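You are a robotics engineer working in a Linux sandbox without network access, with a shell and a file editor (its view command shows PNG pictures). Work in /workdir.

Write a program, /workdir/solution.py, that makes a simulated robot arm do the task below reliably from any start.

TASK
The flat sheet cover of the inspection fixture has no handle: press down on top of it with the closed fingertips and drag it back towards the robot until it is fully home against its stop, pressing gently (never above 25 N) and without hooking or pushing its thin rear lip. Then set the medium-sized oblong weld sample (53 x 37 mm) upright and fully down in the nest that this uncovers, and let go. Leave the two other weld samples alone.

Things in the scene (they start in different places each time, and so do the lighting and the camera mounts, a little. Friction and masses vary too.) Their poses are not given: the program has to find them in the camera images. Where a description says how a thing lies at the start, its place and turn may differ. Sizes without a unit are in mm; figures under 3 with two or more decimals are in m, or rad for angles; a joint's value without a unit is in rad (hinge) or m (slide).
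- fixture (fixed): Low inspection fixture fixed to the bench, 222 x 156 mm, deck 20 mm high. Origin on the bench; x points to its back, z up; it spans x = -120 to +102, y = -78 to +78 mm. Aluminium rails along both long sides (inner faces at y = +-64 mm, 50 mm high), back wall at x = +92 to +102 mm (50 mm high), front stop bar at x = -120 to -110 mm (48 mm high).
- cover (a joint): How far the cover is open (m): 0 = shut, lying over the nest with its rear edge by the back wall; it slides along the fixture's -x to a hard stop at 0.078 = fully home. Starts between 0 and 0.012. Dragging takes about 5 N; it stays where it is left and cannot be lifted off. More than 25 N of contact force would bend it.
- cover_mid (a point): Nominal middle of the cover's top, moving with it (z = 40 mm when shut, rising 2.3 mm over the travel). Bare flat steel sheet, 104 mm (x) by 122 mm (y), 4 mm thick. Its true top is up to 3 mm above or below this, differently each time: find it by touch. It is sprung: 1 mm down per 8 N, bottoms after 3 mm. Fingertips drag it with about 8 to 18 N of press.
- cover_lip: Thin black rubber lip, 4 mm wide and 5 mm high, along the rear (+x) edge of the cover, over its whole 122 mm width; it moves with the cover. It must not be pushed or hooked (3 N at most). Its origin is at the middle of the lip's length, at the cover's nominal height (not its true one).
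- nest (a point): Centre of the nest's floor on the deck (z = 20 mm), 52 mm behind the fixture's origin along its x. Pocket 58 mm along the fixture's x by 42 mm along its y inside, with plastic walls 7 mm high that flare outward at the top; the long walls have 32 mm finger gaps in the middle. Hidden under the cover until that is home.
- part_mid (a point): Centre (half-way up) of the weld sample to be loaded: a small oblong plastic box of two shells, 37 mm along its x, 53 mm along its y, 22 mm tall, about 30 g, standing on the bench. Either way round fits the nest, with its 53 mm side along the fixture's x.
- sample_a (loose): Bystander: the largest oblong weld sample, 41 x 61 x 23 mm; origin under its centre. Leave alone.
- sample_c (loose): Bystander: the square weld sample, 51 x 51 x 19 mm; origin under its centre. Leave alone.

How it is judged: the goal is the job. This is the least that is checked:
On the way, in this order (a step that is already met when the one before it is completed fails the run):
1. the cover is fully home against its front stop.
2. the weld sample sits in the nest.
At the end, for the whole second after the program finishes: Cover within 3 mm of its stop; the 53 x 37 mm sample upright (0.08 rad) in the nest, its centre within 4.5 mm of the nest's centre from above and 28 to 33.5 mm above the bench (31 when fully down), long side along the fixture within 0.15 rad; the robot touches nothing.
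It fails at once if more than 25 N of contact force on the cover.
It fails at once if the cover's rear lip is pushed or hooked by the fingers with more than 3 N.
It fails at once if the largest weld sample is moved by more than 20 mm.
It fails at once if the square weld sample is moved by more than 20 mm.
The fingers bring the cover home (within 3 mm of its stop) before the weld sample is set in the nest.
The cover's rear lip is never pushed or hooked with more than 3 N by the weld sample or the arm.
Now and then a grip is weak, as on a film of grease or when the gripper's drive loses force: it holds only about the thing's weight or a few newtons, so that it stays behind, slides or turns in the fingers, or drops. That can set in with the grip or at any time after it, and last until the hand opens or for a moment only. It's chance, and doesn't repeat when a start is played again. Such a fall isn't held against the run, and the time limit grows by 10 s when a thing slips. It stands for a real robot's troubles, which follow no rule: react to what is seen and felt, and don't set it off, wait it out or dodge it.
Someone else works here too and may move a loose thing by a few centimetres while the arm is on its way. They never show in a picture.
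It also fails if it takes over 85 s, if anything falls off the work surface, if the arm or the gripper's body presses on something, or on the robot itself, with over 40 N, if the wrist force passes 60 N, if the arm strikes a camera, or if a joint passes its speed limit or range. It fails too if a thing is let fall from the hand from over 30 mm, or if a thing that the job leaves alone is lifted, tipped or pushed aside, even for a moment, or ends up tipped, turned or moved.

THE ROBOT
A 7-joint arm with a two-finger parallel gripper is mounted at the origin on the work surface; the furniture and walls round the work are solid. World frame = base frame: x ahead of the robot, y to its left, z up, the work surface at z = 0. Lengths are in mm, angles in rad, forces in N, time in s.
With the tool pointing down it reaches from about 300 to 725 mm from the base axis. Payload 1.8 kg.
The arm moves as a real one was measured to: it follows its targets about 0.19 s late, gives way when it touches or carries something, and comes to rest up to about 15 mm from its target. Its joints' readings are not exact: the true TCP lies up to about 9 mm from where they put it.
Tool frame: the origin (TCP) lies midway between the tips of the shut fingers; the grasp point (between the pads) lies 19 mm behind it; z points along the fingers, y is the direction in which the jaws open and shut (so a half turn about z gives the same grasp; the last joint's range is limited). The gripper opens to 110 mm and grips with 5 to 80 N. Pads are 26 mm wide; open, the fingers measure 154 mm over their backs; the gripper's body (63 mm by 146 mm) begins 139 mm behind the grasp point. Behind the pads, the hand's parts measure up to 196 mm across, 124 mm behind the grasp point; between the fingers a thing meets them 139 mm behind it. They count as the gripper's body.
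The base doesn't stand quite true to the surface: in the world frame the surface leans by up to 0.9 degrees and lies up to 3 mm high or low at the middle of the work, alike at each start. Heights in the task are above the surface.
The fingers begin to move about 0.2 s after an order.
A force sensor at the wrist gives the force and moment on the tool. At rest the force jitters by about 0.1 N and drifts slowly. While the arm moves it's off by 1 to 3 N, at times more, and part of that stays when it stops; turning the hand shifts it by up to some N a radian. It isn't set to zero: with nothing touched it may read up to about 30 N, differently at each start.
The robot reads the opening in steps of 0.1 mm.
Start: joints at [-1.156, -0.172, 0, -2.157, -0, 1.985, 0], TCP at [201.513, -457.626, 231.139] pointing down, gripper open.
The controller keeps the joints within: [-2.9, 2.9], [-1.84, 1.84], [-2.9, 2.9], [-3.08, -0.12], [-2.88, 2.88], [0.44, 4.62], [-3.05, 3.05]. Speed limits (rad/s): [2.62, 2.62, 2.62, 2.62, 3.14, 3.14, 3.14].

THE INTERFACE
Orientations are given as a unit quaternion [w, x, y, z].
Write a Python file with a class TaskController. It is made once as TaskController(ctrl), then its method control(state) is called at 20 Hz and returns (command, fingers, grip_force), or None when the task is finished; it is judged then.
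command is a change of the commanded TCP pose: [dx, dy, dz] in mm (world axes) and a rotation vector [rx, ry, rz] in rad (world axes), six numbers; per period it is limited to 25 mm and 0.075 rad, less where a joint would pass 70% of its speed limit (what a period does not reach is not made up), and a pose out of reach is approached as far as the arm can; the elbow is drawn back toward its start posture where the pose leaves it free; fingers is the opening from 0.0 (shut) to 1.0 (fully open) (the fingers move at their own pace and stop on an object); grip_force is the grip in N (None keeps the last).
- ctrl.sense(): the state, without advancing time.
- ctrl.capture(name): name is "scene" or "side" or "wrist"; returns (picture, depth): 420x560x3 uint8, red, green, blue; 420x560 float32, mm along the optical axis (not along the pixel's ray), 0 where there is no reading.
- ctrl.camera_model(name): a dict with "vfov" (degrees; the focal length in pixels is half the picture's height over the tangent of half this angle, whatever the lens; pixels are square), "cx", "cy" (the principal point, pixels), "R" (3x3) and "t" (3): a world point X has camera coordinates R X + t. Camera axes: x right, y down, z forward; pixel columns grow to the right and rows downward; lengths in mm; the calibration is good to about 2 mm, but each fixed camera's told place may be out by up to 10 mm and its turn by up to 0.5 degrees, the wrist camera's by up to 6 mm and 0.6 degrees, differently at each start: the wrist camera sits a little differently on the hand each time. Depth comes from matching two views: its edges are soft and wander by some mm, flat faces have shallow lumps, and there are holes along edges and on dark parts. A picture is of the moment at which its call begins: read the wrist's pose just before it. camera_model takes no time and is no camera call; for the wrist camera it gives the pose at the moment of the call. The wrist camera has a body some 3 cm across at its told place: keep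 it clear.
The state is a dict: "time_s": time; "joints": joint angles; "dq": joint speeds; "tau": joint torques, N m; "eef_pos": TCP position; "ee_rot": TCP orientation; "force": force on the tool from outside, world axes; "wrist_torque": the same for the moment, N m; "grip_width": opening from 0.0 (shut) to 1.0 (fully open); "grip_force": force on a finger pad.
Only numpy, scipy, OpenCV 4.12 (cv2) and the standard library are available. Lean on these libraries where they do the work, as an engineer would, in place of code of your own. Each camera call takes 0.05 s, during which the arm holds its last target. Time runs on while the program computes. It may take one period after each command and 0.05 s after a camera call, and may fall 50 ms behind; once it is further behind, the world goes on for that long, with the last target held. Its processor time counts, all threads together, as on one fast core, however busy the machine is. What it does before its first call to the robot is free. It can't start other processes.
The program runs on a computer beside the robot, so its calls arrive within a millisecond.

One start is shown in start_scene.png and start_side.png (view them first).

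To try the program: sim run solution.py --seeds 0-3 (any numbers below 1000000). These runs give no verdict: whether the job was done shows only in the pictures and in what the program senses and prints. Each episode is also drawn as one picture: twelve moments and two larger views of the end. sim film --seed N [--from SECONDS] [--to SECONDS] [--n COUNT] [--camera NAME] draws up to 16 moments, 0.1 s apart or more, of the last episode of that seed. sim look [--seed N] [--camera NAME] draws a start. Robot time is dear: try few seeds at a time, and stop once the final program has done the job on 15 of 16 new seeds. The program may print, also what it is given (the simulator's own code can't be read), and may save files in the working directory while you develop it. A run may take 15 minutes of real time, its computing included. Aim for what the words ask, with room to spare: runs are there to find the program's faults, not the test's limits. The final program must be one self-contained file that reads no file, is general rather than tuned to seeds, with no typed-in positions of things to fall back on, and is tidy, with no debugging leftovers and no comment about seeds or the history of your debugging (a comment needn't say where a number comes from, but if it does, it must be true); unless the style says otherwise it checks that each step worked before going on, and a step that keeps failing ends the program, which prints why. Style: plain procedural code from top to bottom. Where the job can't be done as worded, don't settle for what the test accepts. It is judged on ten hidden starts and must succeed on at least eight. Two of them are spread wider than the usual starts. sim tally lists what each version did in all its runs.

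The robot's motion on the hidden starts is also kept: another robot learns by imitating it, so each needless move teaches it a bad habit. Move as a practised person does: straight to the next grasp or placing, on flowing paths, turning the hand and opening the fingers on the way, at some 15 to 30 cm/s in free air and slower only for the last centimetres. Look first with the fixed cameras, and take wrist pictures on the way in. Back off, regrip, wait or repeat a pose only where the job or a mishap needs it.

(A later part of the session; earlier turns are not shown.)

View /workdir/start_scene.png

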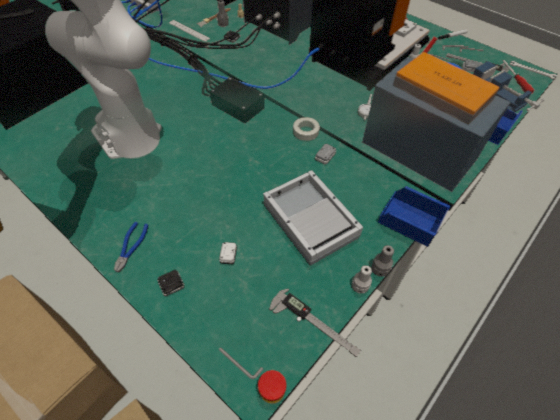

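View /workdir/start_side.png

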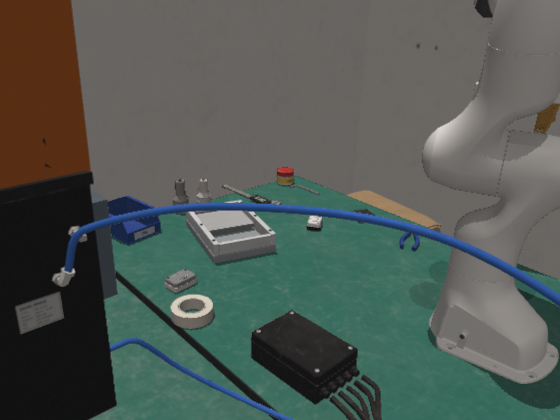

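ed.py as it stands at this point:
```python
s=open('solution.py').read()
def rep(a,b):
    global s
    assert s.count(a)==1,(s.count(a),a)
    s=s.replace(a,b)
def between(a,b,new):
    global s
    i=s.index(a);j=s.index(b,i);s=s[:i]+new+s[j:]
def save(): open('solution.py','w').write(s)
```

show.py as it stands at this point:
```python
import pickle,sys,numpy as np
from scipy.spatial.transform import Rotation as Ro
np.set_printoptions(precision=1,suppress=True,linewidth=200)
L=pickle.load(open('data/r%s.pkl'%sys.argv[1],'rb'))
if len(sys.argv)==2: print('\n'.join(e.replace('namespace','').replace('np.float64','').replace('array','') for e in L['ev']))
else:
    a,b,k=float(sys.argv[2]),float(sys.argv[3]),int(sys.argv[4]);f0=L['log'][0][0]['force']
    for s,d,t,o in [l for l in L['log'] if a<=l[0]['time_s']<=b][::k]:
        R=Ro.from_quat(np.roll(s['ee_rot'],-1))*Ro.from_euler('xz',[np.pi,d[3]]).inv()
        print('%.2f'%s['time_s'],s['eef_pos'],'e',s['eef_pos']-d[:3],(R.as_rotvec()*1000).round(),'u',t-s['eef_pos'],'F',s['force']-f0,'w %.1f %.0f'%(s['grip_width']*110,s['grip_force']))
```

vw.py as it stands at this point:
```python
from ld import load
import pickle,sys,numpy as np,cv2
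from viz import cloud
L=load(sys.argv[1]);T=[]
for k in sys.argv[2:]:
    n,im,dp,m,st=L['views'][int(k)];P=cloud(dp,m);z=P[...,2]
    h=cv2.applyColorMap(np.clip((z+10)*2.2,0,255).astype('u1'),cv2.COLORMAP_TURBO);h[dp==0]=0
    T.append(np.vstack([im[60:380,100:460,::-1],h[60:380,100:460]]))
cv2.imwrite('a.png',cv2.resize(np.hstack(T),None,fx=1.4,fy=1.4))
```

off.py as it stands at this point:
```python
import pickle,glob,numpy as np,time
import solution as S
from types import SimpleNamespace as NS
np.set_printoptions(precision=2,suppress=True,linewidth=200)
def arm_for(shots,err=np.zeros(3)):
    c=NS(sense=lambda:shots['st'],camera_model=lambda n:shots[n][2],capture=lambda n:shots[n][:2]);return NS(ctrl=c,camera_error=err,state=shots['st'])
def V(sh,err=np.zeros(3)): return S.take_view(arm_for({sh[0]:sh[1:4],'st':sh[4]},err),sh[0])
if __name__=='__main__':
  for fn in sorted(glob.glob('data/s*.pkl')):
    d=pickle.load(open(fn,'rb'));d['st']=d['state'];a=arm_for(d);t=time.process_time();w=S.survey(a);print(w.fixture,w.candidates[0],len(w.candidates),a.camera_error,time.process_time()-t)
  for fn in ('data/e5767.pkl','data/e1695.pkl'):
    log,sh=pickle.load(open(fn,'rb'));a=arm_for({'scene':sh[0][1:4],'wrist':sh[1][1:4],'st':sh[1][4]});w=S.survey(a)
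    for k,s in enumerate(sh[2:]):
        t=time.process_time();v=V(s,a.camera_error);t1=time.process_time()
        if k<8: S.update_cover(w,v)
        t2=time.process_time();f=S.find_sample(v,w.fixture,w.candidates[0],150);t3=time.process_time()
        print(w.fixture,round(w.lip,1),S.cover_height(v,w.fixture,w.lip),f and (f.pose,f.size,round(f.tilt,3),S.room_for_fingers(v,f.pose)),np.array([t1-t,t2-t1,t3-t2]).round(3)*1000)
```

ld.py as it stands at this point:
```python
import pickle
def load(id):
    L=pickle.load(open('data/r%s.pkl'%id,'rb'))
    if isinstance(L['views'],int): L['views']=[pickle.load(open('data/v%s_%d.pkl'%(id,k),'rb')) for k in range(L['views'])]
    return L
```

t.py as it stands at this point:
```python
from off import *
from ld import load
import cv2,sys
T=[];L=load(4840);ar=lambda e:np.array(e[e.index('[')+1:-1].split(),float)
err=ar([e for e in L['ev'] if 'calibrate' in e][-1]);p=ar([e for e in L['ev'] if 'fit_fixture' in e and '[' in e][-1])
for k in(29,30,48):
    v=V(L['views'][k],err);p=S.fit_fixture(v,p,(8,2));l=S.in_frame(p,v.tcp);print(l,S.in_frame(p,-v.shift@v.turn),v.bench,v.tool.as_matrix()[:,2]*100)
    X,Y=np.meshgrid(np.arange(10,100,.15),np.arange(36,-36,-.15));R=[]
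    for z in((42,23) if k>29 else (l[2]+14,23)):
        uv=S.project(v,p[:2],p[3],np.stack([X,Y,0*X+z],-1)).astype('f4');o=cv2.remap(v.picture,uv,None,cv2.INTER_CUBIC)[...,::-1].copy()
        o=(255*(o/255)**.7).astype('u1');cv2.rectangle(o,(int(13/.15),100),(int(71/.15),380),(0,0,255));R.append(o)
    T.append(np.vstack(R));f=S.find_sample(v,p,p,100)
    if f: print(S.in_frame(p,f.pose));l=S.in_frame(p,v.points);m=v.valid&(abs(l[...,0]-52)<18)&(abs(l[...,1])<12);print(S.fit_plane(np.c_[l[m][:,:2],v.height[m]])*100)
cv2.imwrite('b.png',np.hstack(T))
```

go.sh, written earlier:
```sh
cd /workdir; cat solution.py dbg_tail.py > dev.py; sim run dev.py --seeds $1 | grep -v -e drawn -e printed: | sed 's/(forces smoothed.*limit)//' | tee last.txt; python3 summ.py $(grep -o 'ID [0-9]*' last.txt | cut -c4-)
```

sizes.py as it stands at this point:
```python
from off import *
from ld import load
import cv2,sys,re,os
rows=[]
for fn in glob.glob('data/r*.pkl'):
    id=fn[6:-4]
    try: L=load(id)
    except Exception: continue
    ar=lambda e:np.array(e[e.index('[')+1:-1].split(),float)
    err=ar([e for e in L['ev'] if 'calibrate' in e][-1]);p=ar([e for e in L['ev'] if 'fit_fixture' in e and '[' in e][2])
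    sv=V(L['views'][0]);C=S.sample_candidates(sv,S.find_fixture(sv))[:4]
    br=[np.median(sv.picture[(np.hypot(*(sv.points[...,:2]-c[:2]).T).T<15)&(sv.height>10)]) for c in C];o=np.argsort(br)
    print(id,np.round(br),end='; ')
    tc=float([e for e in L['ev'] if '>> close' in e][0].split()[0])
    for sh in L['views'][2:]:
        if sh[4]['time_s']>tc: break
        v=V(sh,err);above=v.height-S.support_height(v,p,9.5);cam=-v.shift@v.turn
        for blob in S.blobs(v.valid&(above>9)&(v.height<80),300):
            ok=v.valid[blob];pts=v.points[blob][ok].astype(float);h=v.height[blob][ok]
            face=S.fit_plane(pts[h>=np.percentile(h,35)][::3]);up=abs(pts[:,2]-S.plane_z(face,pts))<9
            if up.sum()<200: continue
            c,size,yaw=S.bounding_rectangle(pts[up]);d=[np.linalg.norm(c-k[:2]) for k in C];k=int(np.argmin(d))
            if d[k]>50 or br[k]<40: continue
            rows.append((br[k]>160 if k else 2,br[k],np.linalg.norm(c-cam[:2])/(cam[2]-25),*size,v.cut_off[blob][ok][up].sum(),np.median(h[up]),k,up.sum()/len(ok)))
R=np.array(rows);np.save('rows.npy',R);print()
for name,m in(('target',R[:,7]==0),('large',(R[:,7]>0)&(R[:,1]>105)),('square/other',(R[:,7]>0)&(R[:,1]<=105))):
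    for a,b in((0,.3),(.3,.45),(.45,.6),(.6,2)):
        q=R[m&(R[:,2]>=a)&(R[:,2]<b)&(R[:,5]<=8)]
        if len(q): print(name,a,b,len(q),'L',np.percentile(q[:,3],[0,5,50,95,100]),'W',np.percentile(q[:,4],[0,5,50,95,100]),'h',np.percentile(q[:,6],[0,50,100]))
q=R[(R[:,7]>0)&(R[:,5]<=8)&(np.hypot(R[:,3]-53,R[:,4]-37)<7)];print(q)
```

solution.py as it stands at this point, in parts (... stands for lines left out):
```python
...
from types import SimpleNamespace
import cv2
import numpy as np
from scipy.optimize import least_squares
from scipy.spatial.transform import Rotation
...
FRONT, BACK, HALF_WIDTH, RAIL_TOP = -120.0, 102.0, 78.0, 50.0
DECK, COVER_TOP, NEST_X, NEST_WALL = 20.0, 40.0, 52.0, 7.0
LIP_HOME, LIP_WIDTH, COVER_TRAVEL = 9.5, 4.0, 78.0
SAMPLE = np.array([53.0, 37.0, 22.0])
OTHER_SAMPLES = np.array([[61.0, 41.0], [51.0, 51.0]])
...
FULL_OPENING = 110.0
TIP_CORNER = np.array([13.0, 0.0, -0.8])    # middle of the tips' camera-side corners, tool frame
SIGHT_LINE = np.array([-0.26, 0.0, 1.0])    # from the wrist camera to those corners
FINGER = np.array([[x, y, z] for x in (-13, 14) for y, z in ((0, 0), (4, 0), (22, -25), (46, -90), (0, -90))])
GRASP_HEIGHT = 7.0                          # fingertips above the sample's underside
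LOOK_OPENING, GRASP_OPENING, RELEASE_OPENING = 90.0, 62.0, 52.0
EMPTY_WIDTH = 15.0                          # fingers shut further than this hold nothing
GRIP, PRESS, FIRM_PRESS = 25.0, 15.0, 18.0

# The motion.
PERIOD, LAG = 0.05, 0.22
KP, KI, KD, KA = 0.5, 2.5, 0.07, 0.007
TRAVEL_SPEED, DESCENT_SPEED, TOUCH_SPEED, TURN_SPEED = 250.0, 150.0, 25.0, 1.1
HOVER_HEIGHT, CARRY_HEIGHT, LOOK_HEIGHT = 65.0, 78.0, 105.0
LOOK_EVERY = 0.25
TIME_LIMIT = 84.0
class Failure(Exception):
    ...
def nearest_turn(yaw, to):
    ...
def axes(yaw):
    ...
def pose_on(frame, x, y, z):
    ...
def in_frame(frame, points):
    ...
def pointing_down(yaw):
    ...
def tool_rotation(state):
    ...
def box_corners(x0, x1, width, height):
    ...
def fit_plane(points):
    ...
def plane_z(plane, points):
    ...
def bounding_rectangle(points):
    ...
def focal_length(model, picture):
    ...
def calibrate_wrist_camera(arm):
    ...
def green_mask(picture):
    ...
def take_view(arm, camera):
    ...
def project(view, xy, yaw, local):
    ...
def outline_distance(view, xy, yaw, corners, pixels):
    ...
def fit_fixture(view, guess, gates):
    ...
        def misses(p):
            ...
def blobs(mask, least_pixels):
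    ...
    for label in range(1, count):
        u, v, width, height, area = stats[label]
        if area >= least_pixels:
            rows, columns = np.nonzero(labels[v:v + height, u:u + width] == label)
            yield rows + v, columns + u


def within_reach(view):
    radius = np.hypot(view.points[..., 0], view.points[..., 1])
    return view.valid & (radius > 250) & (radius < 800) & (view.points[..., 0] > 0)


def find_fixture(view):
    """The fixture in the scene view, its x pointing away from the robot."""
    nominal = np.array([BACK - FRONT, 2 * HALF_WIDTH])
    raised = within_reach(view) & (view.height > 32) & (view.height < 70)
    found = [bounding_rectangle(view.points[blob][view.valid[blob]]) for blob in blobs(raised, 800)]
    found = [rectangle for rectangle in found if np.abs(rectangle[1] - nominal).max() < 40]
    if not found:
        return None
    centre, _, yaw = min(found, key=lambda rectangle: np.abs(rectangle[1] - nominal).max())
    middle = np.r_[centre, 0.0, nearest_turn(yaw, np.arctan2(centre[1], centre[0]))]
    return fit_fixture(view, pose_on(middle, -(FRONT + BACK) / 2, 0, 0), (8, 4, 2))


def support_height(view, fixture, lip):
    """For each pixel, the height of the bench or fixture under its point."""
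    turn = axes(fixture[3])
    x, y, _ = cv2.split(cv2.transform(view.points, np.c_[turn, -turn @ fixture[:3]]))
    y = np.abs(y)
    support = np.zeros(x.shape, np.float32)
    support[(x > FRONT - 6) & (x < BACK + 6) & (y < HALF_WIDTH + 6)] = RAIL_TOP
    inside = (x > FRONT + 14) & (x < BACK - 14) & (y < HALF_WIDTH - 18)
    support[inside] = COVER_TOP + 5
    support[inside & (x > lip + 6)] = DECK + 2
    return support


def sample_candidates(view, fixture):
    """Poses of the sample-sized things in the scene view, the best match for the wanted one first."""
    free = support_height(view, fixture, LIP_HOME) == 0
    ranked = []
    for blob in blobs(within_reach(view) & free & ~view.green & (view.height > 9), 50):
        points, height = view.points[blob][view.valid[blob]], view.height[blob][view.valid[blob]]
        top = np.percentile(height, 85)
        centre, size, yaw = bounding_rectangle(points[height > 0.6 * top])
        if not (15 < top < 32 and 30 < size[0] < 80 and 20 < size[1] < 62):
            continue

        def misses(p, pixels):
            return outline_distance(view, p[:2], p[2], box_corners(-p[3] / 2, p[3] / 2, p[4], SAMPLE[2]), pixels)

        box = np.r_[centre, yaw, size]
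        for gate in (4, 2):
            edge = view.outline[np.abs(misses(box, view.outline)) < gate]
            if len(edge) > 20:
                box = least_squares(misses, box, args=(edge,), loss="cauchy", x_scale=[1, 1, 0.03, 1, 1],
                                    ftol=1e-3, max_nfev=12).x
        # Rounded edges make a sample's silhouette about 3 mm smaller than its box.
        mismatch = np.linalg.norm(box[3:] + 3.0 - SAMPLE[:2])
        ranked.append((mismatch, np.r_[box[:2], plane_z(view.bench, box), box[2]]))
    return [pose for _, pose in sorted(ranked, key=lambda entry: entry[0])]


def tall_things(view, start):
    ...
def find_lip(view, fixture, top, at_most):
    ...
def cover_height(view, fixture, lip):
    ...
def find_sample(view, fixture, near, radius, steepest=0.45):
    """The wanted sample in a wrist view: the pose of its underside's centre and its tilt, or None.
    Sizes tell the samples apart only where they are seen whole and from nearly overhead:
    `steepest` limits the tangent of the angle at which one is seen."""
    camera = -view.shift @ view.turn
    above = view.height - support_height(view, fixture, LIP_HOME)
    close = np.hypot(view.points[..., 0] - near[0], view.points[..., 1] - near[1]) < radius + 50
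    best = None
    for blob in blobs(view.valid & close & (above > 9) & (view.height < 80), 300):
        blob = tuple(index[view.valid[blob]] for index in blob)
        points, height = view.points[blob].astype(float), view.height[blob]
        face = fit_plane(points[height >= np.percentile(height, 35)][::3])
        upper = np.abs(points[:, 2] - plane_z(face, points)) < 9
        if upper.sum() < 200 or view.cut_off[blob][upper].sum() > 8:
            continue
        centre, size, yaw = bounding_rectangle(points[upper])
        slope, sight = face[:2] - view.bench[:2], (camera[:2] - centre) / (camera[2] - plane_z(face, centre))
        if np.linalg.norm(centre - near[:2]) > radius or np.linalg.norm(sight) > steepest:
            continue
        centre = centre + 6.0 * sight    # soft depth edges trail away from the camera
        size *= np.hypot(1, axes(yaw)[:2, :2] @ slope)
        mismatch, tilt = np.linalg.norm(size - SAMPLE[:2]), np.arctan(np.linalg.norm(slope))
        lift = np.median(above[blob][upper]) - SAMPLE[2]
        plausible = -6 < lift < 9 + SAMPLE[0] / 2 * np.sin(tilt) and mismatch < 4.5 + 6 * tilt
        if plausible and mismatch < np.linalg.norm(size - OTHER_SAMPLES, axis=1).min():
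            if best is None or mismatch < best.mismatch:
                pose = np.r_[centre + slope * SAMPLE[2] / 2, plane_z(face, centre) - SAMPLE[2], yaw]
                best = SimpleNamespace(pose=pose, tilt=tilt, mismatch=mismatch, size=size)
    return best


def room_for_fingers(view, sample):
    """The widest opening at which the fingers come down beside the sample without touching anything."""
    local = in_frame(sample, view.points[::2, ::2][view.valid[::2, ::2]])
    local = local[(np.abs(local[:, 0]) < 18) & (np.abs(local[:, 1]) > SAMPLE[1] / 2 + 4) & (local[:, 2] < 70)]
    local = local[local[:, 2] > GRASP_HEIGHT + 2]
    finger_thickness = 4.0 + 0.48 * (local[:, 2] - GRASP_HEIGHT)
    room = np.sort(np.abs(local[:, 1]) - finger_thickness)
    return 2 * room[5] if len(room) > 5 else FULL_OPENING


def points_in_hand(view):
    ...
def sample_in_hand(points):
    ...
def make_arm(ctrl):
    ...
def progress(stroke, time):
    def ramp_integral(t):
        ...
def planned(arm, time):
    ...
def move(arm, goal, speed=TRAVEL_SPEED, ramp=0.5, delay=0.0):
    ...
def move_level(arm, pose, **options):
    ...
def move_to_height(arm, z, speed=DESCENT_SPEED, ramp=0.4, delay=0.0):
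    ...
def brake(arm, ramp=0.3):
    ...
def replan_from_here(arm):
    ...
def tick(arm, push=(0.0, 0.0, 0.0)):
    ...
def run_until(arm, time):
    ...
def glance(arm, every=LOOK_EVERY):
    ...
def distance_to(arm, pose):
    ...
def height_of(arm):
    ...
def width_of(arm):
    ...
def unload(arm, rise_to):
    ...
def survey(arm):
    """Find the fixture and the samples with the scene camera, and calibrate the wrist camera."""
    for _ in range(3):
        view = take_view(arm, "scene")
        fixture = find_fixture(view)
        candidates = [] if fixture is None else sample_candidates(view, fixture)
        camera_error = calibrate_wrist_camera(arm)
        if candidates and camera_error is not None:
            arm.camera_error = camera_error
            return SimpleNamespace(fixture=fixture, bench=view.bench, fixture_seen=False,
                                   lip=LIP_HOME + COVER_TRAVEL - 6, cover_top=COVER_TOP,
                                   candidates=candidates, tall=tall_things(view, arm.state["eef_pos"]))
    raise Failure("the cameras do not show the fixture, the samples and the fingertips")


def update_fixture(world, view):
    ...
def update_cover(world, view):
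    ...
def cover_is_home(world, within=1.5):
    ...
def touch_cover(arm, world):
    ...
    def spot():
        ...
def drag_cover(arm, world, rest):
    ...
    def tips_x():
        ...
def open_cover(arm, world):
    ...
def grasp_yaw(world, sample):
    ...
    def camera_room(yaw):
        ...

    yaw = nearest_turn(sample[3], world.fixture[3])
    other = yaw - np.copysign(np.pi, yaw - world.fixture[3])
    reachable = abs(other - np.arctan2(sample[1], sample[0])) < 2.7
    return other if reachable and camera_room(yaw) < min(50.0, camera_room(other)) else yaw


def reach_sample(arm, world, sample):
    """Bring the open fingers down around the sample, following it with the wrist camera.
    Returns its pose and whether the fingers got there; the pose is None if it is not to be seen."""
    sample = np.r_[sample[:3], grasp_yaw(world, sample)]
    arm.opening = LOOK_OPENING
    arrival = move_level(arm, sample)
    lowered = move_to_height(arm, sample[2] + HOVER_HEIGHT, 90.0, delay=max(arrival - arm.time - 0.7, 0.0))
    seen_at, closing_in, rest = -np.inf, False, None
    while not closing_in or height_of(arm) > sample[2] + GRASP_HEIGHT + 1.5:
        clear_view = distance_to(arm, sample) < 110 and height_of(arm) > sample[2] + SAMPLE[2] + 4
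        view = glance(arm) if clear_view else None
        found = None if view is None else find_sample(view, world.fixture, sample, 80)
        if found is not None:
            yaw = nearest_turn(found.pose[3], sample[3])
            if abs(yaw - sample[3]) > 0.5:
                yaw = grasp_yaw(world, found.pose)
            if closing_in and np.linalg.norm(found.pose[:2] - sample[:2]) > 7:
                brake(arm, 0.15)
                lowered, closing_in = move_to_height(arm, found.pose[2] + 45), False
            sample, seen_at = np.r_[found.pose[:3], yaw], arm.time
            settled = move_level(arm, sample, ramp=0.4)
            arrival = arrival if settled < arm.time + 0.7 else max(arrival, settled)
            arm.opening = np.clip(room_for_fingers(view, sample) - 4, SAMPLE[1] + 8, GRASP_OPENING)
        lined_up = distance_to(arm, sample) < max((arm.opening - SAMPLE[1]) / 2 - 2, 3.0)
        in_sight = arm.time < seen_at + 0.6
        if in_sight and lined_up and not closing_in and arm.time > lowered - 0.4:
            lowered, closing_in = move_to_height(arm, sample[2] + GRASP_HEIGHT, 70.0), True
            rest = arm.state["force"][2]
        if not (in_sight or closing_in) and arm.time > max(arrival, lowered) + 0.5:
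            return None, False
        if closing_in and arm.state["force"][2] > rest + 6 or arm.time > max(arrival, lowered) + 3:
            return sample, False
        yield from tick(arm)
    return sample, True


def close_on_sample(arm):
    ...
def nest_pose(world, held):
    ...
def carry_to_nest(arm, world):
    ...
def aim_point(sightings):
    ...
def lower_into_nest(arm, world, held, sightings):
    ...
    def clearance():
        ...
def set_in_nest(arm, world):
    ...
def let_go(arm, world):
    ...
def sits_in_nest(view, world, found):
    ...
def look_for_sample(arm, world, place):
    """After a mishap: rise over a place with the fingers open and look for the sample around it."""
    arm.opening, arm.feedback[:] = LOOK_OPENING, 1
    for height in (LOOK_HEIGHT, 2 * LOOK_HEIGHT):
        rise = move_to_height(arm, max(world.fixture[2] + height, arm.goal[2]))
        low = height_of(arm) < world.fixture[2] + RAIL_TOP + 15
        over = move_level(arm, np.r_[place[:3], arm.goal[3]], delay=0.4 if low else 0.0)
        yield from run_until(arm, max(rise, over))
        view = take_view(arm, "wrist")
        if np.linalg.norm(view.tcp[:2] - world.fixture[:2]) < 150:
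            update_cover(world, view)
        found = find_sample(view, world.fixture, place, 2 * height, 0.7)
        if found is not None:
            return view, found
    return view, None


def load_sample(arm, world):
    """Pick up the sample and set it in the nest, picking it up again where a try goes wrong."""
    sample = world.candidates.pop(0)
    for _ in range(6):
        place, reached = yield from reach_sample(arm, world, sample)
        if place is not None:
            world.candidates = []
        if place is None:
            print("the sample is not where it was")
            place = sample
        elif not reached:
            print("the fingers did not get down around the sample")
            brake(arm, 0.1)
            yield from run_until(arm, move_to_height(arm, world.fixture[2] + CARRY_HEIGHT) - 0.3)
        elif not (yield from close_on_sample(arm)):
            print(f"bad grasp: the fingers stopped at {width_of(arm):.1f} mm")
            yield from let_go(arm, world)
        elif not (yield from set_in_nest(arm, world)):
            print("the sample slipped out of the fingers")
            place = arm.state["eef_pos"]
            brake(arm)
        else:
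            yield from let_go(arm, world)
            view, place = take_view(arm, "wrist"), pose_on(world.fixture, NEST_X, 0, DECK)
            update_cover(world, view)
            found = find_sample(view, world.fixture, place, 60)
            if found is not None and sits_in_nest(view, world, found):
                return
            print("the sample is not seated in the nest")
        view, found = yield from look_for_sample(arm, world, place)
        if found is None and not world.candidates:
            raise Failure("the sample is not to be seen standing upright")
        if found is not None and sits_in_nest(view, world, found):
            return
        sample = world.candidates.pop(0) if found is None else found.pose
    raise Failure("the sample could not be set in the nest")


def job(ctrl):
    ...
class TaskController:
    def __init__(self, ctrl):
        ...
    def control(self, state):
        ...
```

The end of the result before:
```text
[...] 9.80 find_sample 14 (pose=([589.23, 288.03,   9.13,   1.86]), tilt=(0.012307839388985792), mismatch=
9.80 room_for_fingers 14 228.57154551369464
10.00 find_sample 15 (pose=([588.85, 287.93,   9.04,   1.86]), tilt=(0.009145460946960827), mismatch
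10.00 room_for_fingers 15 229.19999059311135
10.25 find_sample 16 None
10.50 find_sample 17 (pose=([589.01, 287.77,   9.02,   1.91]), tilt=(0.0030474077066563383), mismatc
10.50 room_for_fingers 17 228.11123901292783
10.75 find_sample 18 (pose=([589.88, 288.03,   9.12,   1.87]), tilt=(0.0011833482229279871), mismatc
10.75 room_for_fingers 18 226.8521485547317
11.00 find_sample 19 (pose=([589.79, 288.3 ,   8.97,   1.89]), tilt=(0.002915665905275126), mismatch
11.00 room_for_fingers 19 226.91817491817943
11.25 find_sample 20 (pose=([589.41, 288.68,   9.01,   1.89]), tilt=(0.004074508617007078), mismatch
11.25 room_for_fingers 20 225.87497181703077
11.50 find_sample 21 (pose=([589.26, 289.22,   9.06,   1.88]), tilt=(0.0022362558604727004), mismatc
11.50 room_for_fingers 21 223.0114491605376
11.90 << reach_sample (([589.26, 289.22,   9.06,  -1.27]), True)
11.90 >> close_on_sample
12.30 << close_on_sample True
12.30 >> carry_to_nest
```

```bash
cd /workdir; python3 - <<'E'
from ed import *
rep('def room_for_fingers','''def glimpse_of_sample(view, near):
    """The middle of what shows of a sample-high thing close to a place, or None."""
    points = view.points[::2, ::2][view.valid[::2, ::2]]
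    level = np.abs(points[:, 2] - near[2] - SAMPLE[2]) < 3 + 0.02 * np.linalg.norm(points[:, :2] - near[:2], axis=1)
    points = points[level & (np.linalg.norm(points[:, :2] - near[:2], axis=1) < 60)]
    return np.median(points[:, :2], axis=0) if len(points) > 60 else None


def room_for_fingers'''.replace('''    level = np.abs(points[:, 2] - near[2] - SAMPLE[2]) < 3 + 0.02 * np.linalg.norm(points[:, :2] - near[:2], axis=1)
''','''    level = np.abs(points[:, 2] - near[2] - SAMPLE[2]) < 3
''').replace('''def glimpse_of_sample(view, near):''','def glimpse_of_sample(view, near):').replace('''points = view.points[::2, ::2][view.valid[::2, ::2]]
    level = np.abs(points[:, 2] - near[2] - SAMPLE[2]) < 3
    points = points[level & (np.linalg.norm(points[:, :2] - near[:2], axis=1) < 60)]''','''points = view.points[view.valid & ~view.green & (np.abs(view.height - SAMPLE[2]) < 1.5)]
    points = points[np.linalg.norm(points[:, :2] - near[:2], axis=1) < 60]''').replace('> 60 else','> 200 else'))
between('''        if found is not None:
            yaw = nearest_turn''','        lined_up =','''        if found is not None:
            pose = np.r_[found.pose[:3], nearest_turn(found.pose[3], sample[3])]
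            if closing_in and np.linalg.norm((pose - sample) * [1, 1, 0, SAMPLE[0] / 2]) > 7:
                brake(arm, 0.15)
                lowered, closing_in = move_to_height(arm, pose[2] + 45), False
            sample, seen_at = pose, arm.time
            arrival = max(arrival, move_level(arm, sample, ramp=0.4))
            arm.opening = np.clip(room_for_fingers(view, sample) - 4, SAMPLE[1] + 8, GRASP_OPENING)
        elif view is not None and np.isinf(seen_at) and distance_to(arm, sample) < 35:
            # A sample that has been moved may be half hidden by a finger.
            glimpse = glimpse_of_sample(view, sample)
            if glimpse is not None and np.linalg.norm(glimpse - sample[:2]) > 15:
                sample = np.r_[glimpse, sample[2:]]
                arrival = max(arrival, move_level(arm, sample, ramp=0.4))
''')
rep('arm.time > max(arrival, lowered) + 3:','arm.time > lowered + 5:')
save()
E
cat > inj_tail.py <<'E'

_T0=[None];_cn=carry_to_nest;_done=[None]
def carry_to_nest(arm,world):
    _T0[0]=world
    return (yield from _cn(arm,world))
_TC=TaskController
class TaskController(_TC):
    def control(s,st):
        r=super().control(st)
        if r is None or _T0[0] is None: return r
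        l=in_frame(_T0[0].fixture,st['eef_pos']);kind,val=INJ[_L['id']]
        if _done[0] is None and {'z':l[2]>val,'y':abs(l[1])<val and l[2]>60,'down':abs(l[1])<10 and l[2]<val}[kind]:
            _done[0]=st['time_s'];print('inject',kind,val,l)
        if _done[0] is not None and st['time_s']<_done[0]+.2: return r[0],.40,r[2]
        return r
E
cat > inj.sh <<'E'
cd /workdir; (cat solution.py dbg_tail.py; echo "INJ=$2"; cat inj_tail.py) > dev_inj.py; sim run dev_inj.py --seeds $1 | grep -v -e printed: | sed 's/(forces smoothed.*limit)//'
E
bash go.sh 23; bash inj.sh 1-6 "{1695:('z',12),430:('y',170),5259:('y',125),13044:('y',100),2604:('y',60),5884:('down',70)}"
```

```text
seed 23: ran (17.25 s, 0.05 s of it while the program computed)
  peaks : {'wrist_N': 16.69, 'joint_speed': 0.49}; upsets: ['sample_b was moved 27 mm at 3.4 s']
    done: the cover is home and the sample sits in the nest
    ID 15202
1 run
15202 T15.8 drag 2.2s Fmax 17.4 lip 79.32 ['10.44'] 10.44 hand [['-2.6', '6.7']] [['-2.7', '6.6']] low ['0.10'] grip 25 room [224] final (array([ 1.3, -0.5,  0.8]), 0.03, 0.001)
seed 1: ran (20.24 s, 0.09 s of it while the program computed)
  peaks : {'wrist_N': 16.37, 'joint_speed': 0.2}
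    inject z 12 [ -36.22 -165.84   13.66]
    the sample slipped out of the fingers
    done: the cover is home and the sample sits in the nest
    ID 1695
seed 2: ran (20.9 s, 0.05 s of it while the program computed)
  peaks : {'wrist_N': 17.36, 'joint_speed': 0.42}; upsets: ['sample_b was moved 19 mm at 2.4 s']
    inject y 170 [174.35 -91.65  65.19]
    the sample slipped out of the fingers
    done: the cover is home and the sample sits in the nest
    ID 430
seed 3: ran (16.36 s, 0.06 s of it while the program computed)
  peaks : {'wrist_N': 16.58, 'joint_speed': 0.5}; upsets: ['sample_b was moved 25 mm at 3.0 s']
    inject y 125 [ 13.9  114.33  76.69]
    the sample slipped out of the fingers
    stopped: the sample is not to be seen standing upright
    ID 5259
seed 4: ran (20.55 s, 0.15 s of it while the program computed)
  peaks : {'wrist_N': 16.47, 'joint_speed': 0.53}
    inject y 100 [ 15.36 -80.72  84.24]
    the sample slipped out of the fingers
    done: the cover is home and the sample sits in the nest
    ID 13044
seed 5: ran (22.2 s, 0.05 s of it while the program computed)
  peaks : {'wrist_N': 16.71, 'joint_speed': 0.25}
    inject y 60 [ 32.71 -53.74  79.6 ]
    the sample slipped out of the fingers
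    done: the cover is home and the sample sits in the nest
    ID 2604
seed 6: ran (17.25 s)
  peaks : {'wrist_N': 16.55, 'joint_speed': 0.3}
    inject down 70 [53.93  0.28 64.79]
    the sample slipped out of the fingers
    done: the cover is home and the sample sits in the nest
    ID 5884
seed 1 drawn, picture: /workdir/pics/film_53_1.png
seed 2 drawn, picture: /workdir/pics/film_53_2.png
seed 3 drawn, picture: /workdir/pics/film_53_3.png
seed 4 drawn, picture: /workdir/pics/film_53_4.png
seed 5 drawn, picture: /workdir/pics/film_53_5.png
seed 6 drawn, picture: /workdir/pics/film_53_6.png
6 run
```

```bash
cd /workdir; for i in 5259 13044 2604; do python3 show.py $i | sed -n '/<< carry/,$p' | grep -e '>>' -e 'find_s' -e room -e sits| cut -c1-160 | head -12; done; python3 vw.py 5259 -4 -3 -2 -1; python3 - <<'E'
import cv2,numpy as np
cv2.imwrite('b.png',np.vstack([cv2.imread('pics/film_53_%d.png'%k)[675:] for k in(3,4)]))
E
```

View /workdir/a.png

View /workdir/b.png

```text
13.10 >> look_for_sample
13.85 find_sample 21 None
15.00 find_sample 22 None
12.03 >> lower_into_nest
12.32 >> look_for_sample
12.97 find_sample 22 (pose=([564.43,  39.85,  29.34,   2.75]), tilt=(0.11630388340561017), mismatch=(0.2031002090043533), size=([52.81, 37.07]))
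12.97 sits_in_nest 22 False
12.97 >> reach_sample
13.03 find_sample 23 (pose=([564.3 ,  39.56,  29.23,   2.72]), tilt=(0.11810913174755677), mismatch=(0.5250649121360705), size=([52.56, 36.71]))
13.03 room_for_fingers 23 124.55918153879357
13.22 find_sample 24 (pose=([564.86,  39.36,  29.06,   2.76]), tilt=(0.11560078258125088), mismatch=(1.179218735383209), size=([51.83, 37.13]))
13.22 room_for_fingers 24 119.11347549206793
13.47 find_sample 25 (pose=([564.83,  40.23,  29.17,   2.71]), tilt=(0.1210439229168424), mismatch=(1.0682068402175722), size=([53.42, 36.02]))
13.47 room_for_fingers 25 89.09094722136284
13.72 find_sample 26 (pose=([564.13,  39.55,  29.06,   2.7 ]), tilt=(0.11628466354261409), mismatch=(0.9542413456293006), size=([52.66, 36.11]))
13.60 >> lower_into_nest
14.05 >> look_for_sample
14.75 find_sample 24 (pose=([680.46,  75.34,  28.82,   2.95]), tilt=(0.040561034544871206), mismatch=(0.9899033949804408), size=([53.7, 36.3]))
14.75 sits_in_nest 24 False
14.75 >> reach_sample
14.80 find_sample 25 (pose=([680.86,  75.18,  28.78,   2.92]), tilt=(0.04263775873165272), mismatch=(0.6765900542709639), size=([52.61, 37.55]))
14.80 room_for_fingers 25 98.75670029175437
15.00 find_sample 26 (pose=([680.38,  74.65,  28.65,   3.  ]), tilt=(0.038340404534869775), mismatch=(0.7675424673989432), size=([52.57, 36.36]))
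15.00 room_for_fingers 26 99.15383530020601
15.25 find_sample 27 (pose=([681.16,  74.46,  28.92,   2.93]), tilt=(0.044965602003178846), mismatch=(1.0617419838850342), size=([53.03, 35.94]))
15.25 room_for_fingers 27 94.99341419650068
15.50 find_sample 28 (pose=([680.43,  74.87,  28.73,   2.93]), tilt=(0.0367125090023405), mismatch=(0.9106364352957801), size=([52.89, 36.1 ]))
```

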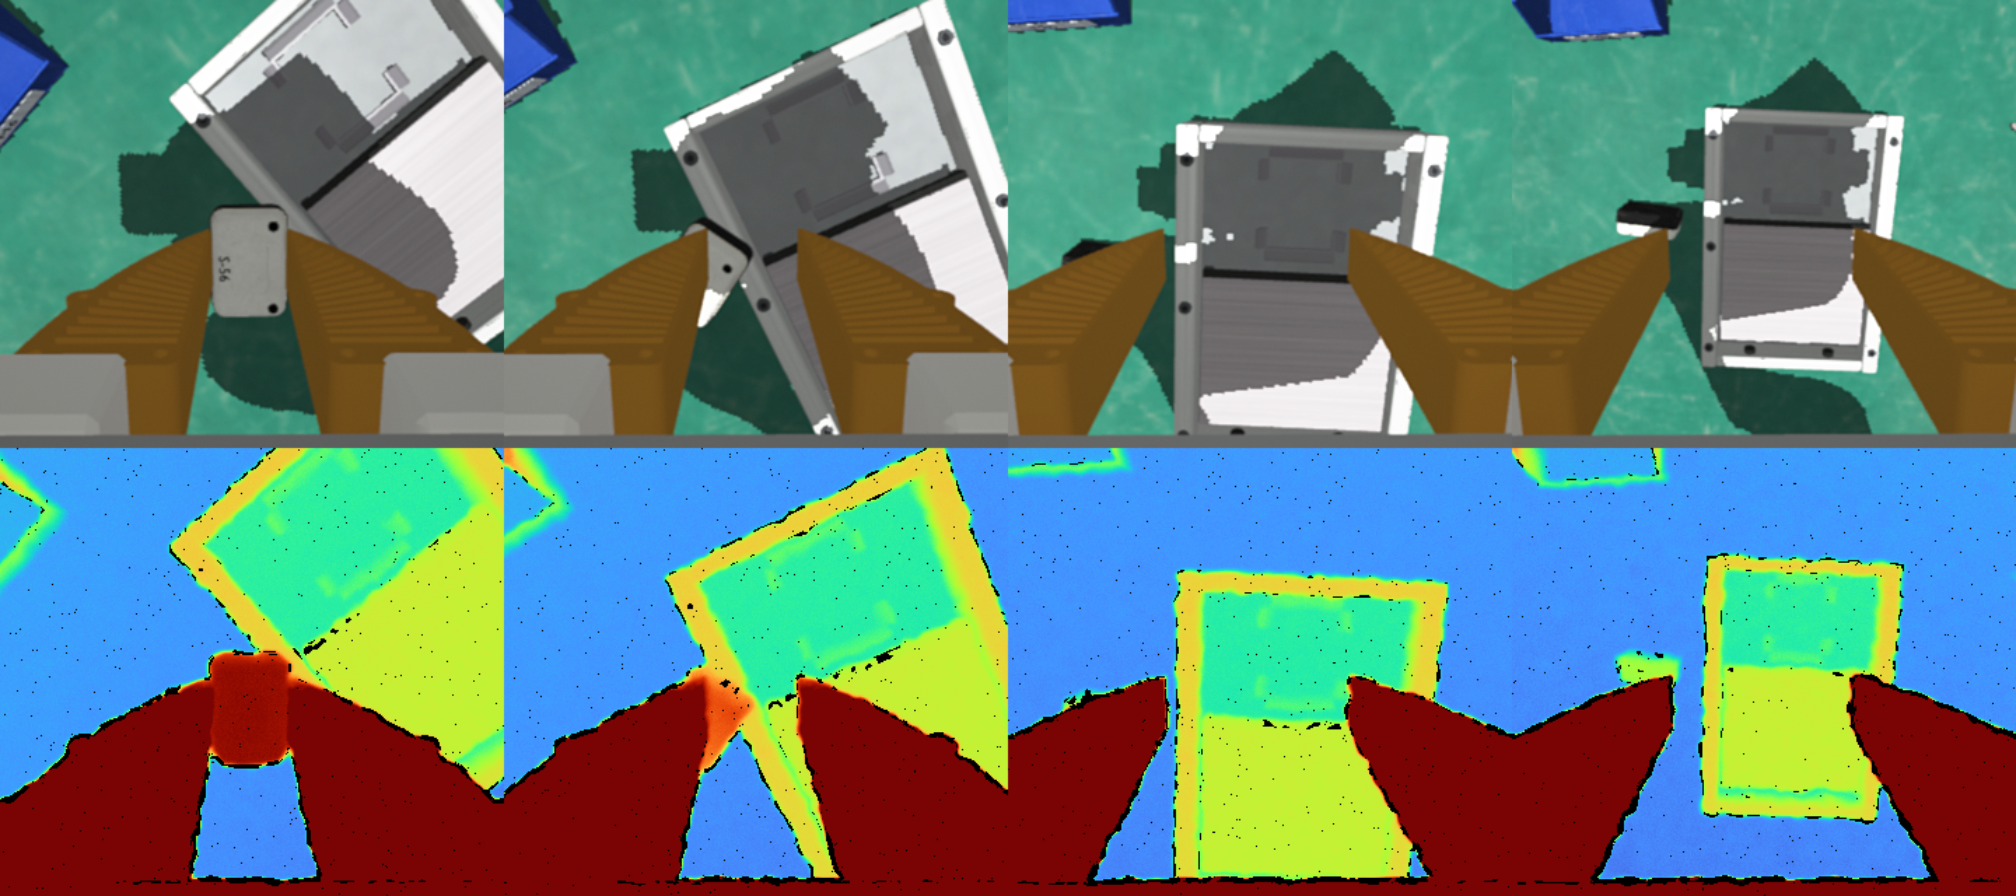

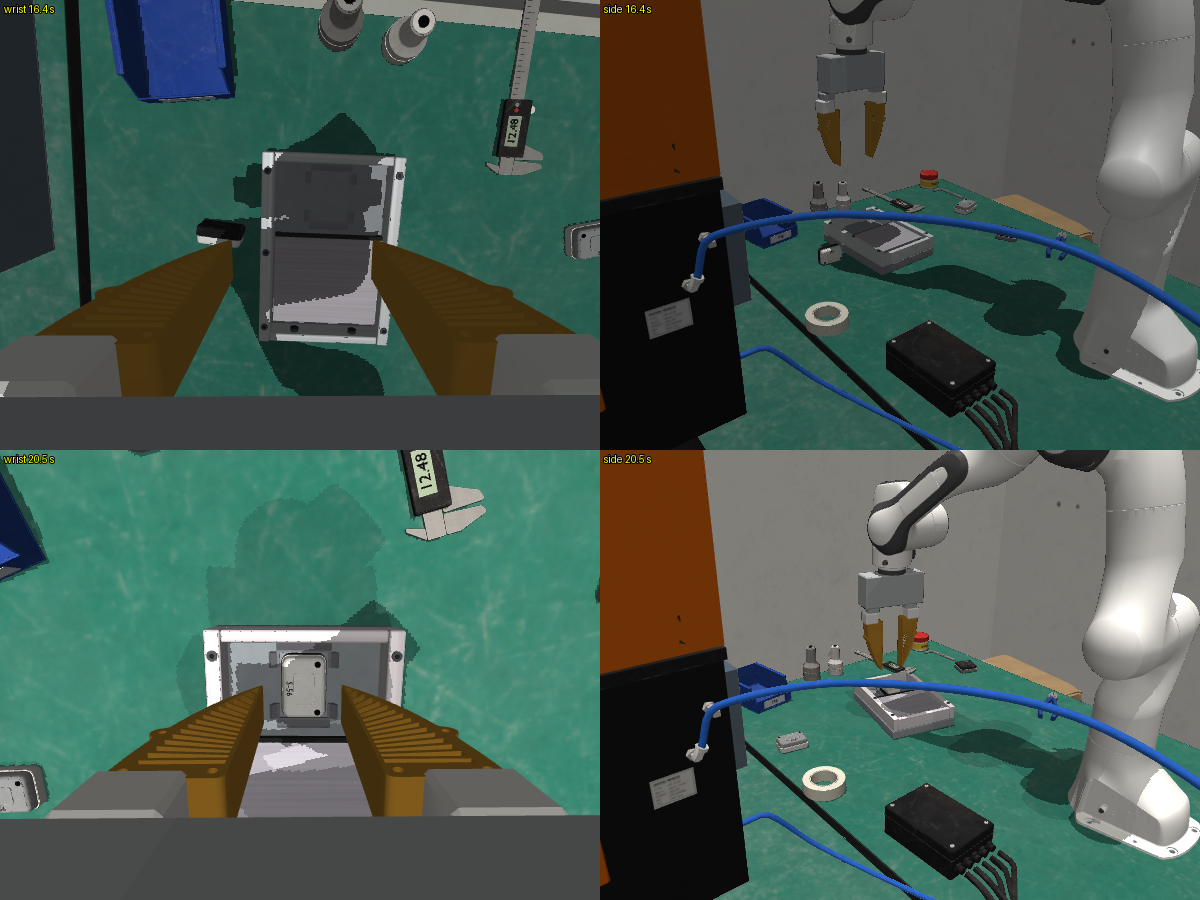

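```bash
cd /workdir; python3 - <<'E'
from ed import *
between('def find_fixture','def support_height','''def find_fixture(view):
    """The fixture in the scene view, its x pointing away from the robot; or None."""
    cell, corner = 4.0, np.array([150.0, -650.0])
    x, y = np.meshgrid(corner[0] + cell * np.arange(190), corner[1] + cell * np.arange(325))
    pixels = project(view, (0.0, 0.0), 0.0, np.stack([x, y, np.full(x.shape, RAIL_TOP - 4)], axis=-1))
    raised = view.valid & ~view.green & (view.height > 32) & (view.height < 62)
    raised = cv2.remap(raised.astype(np.float32), pixels.astype(np.float32), None, cv2.INTER_LINEAR)

    # Seen from above, the rails, walls and shut cover are raised; the deck and surroundings are not.
    offsets = np.stack(np.meshgrid(*[cell * np.arange(-40, 41)] * 2, [0.0]), axis=-1)[:, :, 0]
    matches = []
    for yaw in np.arange(-1.2, 1.21, 0.08):
        x, y, _ = np.moveaxis(offsets @ axes(yaw).T, -1, 0)
        outside = np.maximum.reduce([FRONT - x, x - BACK, np.abs(y) - HALF_WIDTH])
        top = (outside < 0) & ((outside > -12) | (x > -20))
        around = (outside > 8) & (outside < 24) | (outside < -20) & (x < -30)
        template = (top / top.sum() - around / around.sum()).astype(np.float32)
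        _, score, _, place = cv2.minMaxLoc(cv2.matchTemplate(raised, template, cv2.TM_CCORR))
        matches.append((score, np.r_[corner + cell * (np.array(place) + 40), 0.0, yaw]))
    score, pose = max(matches, key=lambda match: match[0])
    return fit_fixture(view, pose, (8, 4, 2)) if score > 0.55 else None


''')
between('def within_reach','def find_fixture','')
rep('''    free = support_height(view, fixture, LIP_HOME) == 0
''','''    radius = np.hypot(view.points[..., 0], view.points[..., 1])
    free = (radius > 250) & (radius < 800) & (view.points[..., 0] > 0) & (support_height(view, fixture) == 0)
''')
rep('blobs(within_reach(view) & free','blobs(view.valid & free')
rep('def support_height(view, fixture, lip):\n    """For each pixel, the height of the bench or fixture under its point."""','def support_height(view, fixture):\n    """For each pixel, the height of the bench or the opened fixture under its point."""')
rep('(x > lip + 6)','(x > LIP_HOME + 6)')
rep('support_height(view, fixture, LIP_HOME)\n    close','support_height(view, fixture)\n    mat_red = np.median(view.picture[::4, ::4, 0][view.green[::4, ::4]])\n    close')
rep('''        if plausible and mismatch <''','''        upright = np.median(view.picture[blob][upper, 0]) > 1.1 * mat_red    # the lower shell is black
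        if plausible and upright and mismatch <''')
rep(', mismatch=mismatch, size=size)',', mismatch=mismatch)')
rep('def reach_sample','''def look_opening(world, pose):
    """An opening wide enough to see past the fingers, but not so wide as to meet something tall."""
    local = in_frame(pose, world.tall)
    room = np.abs(local[np.abs(local[:, 0]) < 60, 1]).min(initial=np.inf)
    return np.clip(2 * (room - FINGER[:, 1].max() - 20), GRASP_OPENING, LOOK_OPENING)


def reach_sample''')
rep('    arm.opening = LOOK_OPENING\n','    arm.opening = look_opening(world, sample)\n')
rep('''    arm.opening, arm.feedback[:] = LOOK_OPENING, 1
    for height in (LOOK_HEIGHT, 2 * LOOK_HEIGHT):
''','''    place = np.r_[place[:3], arm.goal[3]]
    arm.opening = look_opening(world, place)
    for height, step_back in ((LOOK_HEIGHT, 0.0), (2 * LOOK_HEIGHT, 60.0)):
''')
rep('move_level(arm, np.r_[place[:3], arm.goal[3]], delay','move_level(arm, pose_on(place, -step_back, 0, 0), delay')
rep('''            print("the sample is not seated in the nest")
''','''            print("the sample is not seated in the nest")
            if found is not None:
                sample = found.pose
                continue
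''')
rep('25.0, 15.0, 18.0','25.0, 15.0, 17.5')
save()
E
cat > t.py <<'E'
from off import *
from ld import load
import sys,cv2
sc=[]
def tr(f,e,a):
    if f.f_code.co_name=='find_fixture':
        if e=='return': sc.append((f.f_locals['score'],f.f_locals['pose']))
        return tr
for fn in glob.glob('data/r*.pkl'):
    id=fn[6:-4]
    try: L=load(id)
    except Exception: continue
    ar=lambda e:np.array(e[e.index('[')+1:-1].split(),float)
    v=V(L['views'][0]);t=time.process_time();sys.settrace(tr);p=S.find_fixture(v);sys.settrace(None);t=time.process_time()-t
    err=ar([e for e in L['ev'] if 'calibrate' in e][-1]);rs=[]
    for e in L['ev']:
        if 'find_sample' in e and 'pose' in e:
            w=V(L['views'][int(e.split()[2])],err);c=np.array(e.split('[')[1].split(']')[0].split(','),float)
            m=w.valid&(np.hypot(w.points[...,0]-c[0],w.points[...,1]-c[1])<22)&(w.points[...,2]>c[2]+15);rs.append(np.median(w.picture[m][:,0])/np.median(w.picture[w.green][:,0]))
    i=[k for k,e in enumerate(L['ev']) if '<< drag' in e][0]
    print(id,'%.2f'%sc[-1][0],sc[-1][1]-p,p-ar(L['ev'][0]),p,S.sample_candidates(v,p)[0][:2].round(),'t %.2f'%t,'bright %.2f'%min(rs),'lip',[e.split()[-1][:4] for e in L['ev'][:i] if 'find_lip' in e][-3::2])
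E
python3 t.py
```

```text
6222 0.97 [ 4.44 -0.62  7.56 -0.  ] [ 0.02 -0.01 -0.    0.  ] [561.56  66.62  -7.56  -0.24] [483. 366.] t 0.08 bright 2.44 lip ['53.8', '9.86']
5259 0.93 [ 1.9  -5.56  4.39 -0.05] [ 0.01 -0.01 -0.   -0.  ] [564.1  119.56  -4.39   0.05] [542. 307.] t 0.08 bright 2.41 lip ['54.1', '9.75']
15202 0.94 [ 3.96 -4.5  -2.2  -0.02] [ 0.01 -0.01  0.    0.  ] [498.04  -1.5    2.2   -0.22] [559. 277.] t 0.07 bright 3.95 lip ['53.4', '8.85']
8719 0.94 [ 4.16 -1.55 -0.47  0.02] [ 0.   -0.01 -0.   -0.  ] [453.84 123.55   0.47  -0.26] [485. 289.] t 0.08 bright 4.40 lip ['48.0', '9.32']
205 0.96 [ 3.31 -1.82  4.84 -0.  ] [ 0.01 -0.01 -0.    0.  ] [538.69 151.82  -4.84   0.16] [ 563. -249.] t 0.09 bright 2.58 lip ['57.2', '8.70']
2256 0.95 [ 5.54 -4.57  1.5  -0.01] [ 0.01 -0.01  0.   -0.  ] [492.46 134.57  -1.5    0.01] [ 445. -102.] t 0.10 bright 2.13 lip ['51.9', '8.39']
2604 0.95 [ 4.7  -3.42 -3.84  0.03] [ 0.01 -0.01  0.   -0.  ] [621.3   85.42   3.84  -0.11] [ 565. -281.] t 0.09 bright 2.70 lip ['52.6', '9.67']
1695 0.94 [ 4.5  -1.8  -3.39 -0.01] [ 0.   -0.01 -0.    0.  ] [569.5   67.8    3.39   0.25] [572. -98.] t 0.08 bright 2.76 lip ['55.3', '9.16']
7197 0.92 [ 4.98 -3.12 -7.3   0.04] [ 0.01 -0.    0.    0.  ] [489.02 129.12   7.3    0.2 ] [ 570. -172.] t 0.09 bright 2.64 lip ['50.9', '9.31']
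3116 0.95 [ 4.22 -3.83 -7.71 -0.  ] [ 0.01 -0.   -0.    0.  ] [561.78 117.83   7.71  -0.16] [377. 224.] t 0.08 bright 2.21 lip ['50.4', '9.20']
430 0.97 [ 5.86 -2.27  6.38 -0.01] [ 0.02 -0.01  0.    0.  ] [436.14 -35.73  -6.38  -0.23] [ 571. -159.] t 0.07 bright 3.92 lip ['65.2', '8.68']
5829 0.95 [ 7.   -3.78 -1.21  0.01] [ 0. -0. -0.  0.] [563.   101.78   1.21   0.15] [572. -94.] t 0.08 bright 2.95 lip ['50.1', '9.06']
4840 0.96 [ 2.95 -0.64  6.01 -0.  ] [ 0.01 -0.01  0.    0.  ] [619.05  70.64  -6.01   0.08] [ 545. -128.] t 0.06 bright 2.60 lip ['58.5', '9.79']
4687 0.95 [ 5.97 -5.21 -8.21  0.  ] [ 0.01 -0.01  0.   -0.  ] [508.03 119.21   8.21  -0.24] [ 511. -285.] t 0.07 bright 2.85 lip ['51.0', '9.58']
14656 0.93 [ 3.76 -3.93 -5.96 -0.01] [ 0.01 -0.    0.    0.  ] [578.24   5.93   5.96  -0.07] [501. 338.] t 0.07 bright 3.07 lip ['52.8', '8.82']
2606 0.96 [ 4.66 -3.94 -3.39  0.02] [ 0.02 -0.    0.   -0.  ] [505.34  69.94   3.39  -0.26] [ 531. -164.] t 0.07 bright 3.05 lip ['51.6', '9.58']
2727 0.94 [ 1.84 -6.06 -8.77 -0.02] [ 0.01 -0.01 -0.    0.  ] [512.16 120.06   8.77  -0.14] [501. -74.] t 0.05 bright 2.49 lip ['47.0', '9.12']
7105 0.95 [  4.07  -2.97 -14.52  -0.01] [ 0.01 -0.    0.    0.  ] [625.93  68.97  14.52  -0.23] [392. 265.] t 0.10 bright 2.95 lip ['63.2', '9.56']
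5767 0.94 [  4.1   -4.6  -13.54  -0.04] [-0.33  0.61  0.01  0.  ] [593.9   66.6   13.54  -0.28] [ 622. -178.] t 0.07 bright 2.70 lip ['81.0', '80.6']
12426 0.96 [ 5.08 -2.98 -3.17 -0.02] [ 0.01 -0.01  0.   -0.  ] [440.92 -39.02   3.17   0.02] [ 511. -177.] t 0.07 bright 2.72 lip ['62.0', '9.43']
5884 0.96 [ 8.63 -5.45 -0.37 -0.02] [ 0.01 -0.   -0.   -0.  ] [449.37 123.45   0.37  -0.06] [ 565. -275.] t 0.08 bright 3.54 lip ['54.7', '9.26']
13044 0.90 [ 4.95 -3.5  -5.61 -0.01] [ 0.01 -0.01 -0.01 -0.  ] [505.05  61.5    5.61  -0.23] [ 450. -101.] t 0.07 bright 2.88 lip ['45.8', '8.56']
4469 0.94 [ 7.19 -7.06  4.87 -0.06] [ 0.02 -0.01  0.    0.  ] [470.81 193.06  -4.87  -0.18] [ 488. -125.] t 0.09 bright 3.08 lip ['45.7', '9.68']
3708 0.95 [ 3.7  -2.25 -7.14 -0.04] [ 0.01 -0.01  0.   -0.  ] [586.3   20.25   7.14  -0.2 ] [ 539. -172.] t 0.08 bright 3.25 lip ['62.6', '9.75']
6361 0.94 [ 2.67 -4.81  2.5   0.01] [ 0.01 -0.01  0.    0.  ] [603.33 126.81  -2.5   -0.09] [ 527. -231.] t 0.09 bright 2.07 lip ['54.3', '8.47']
```

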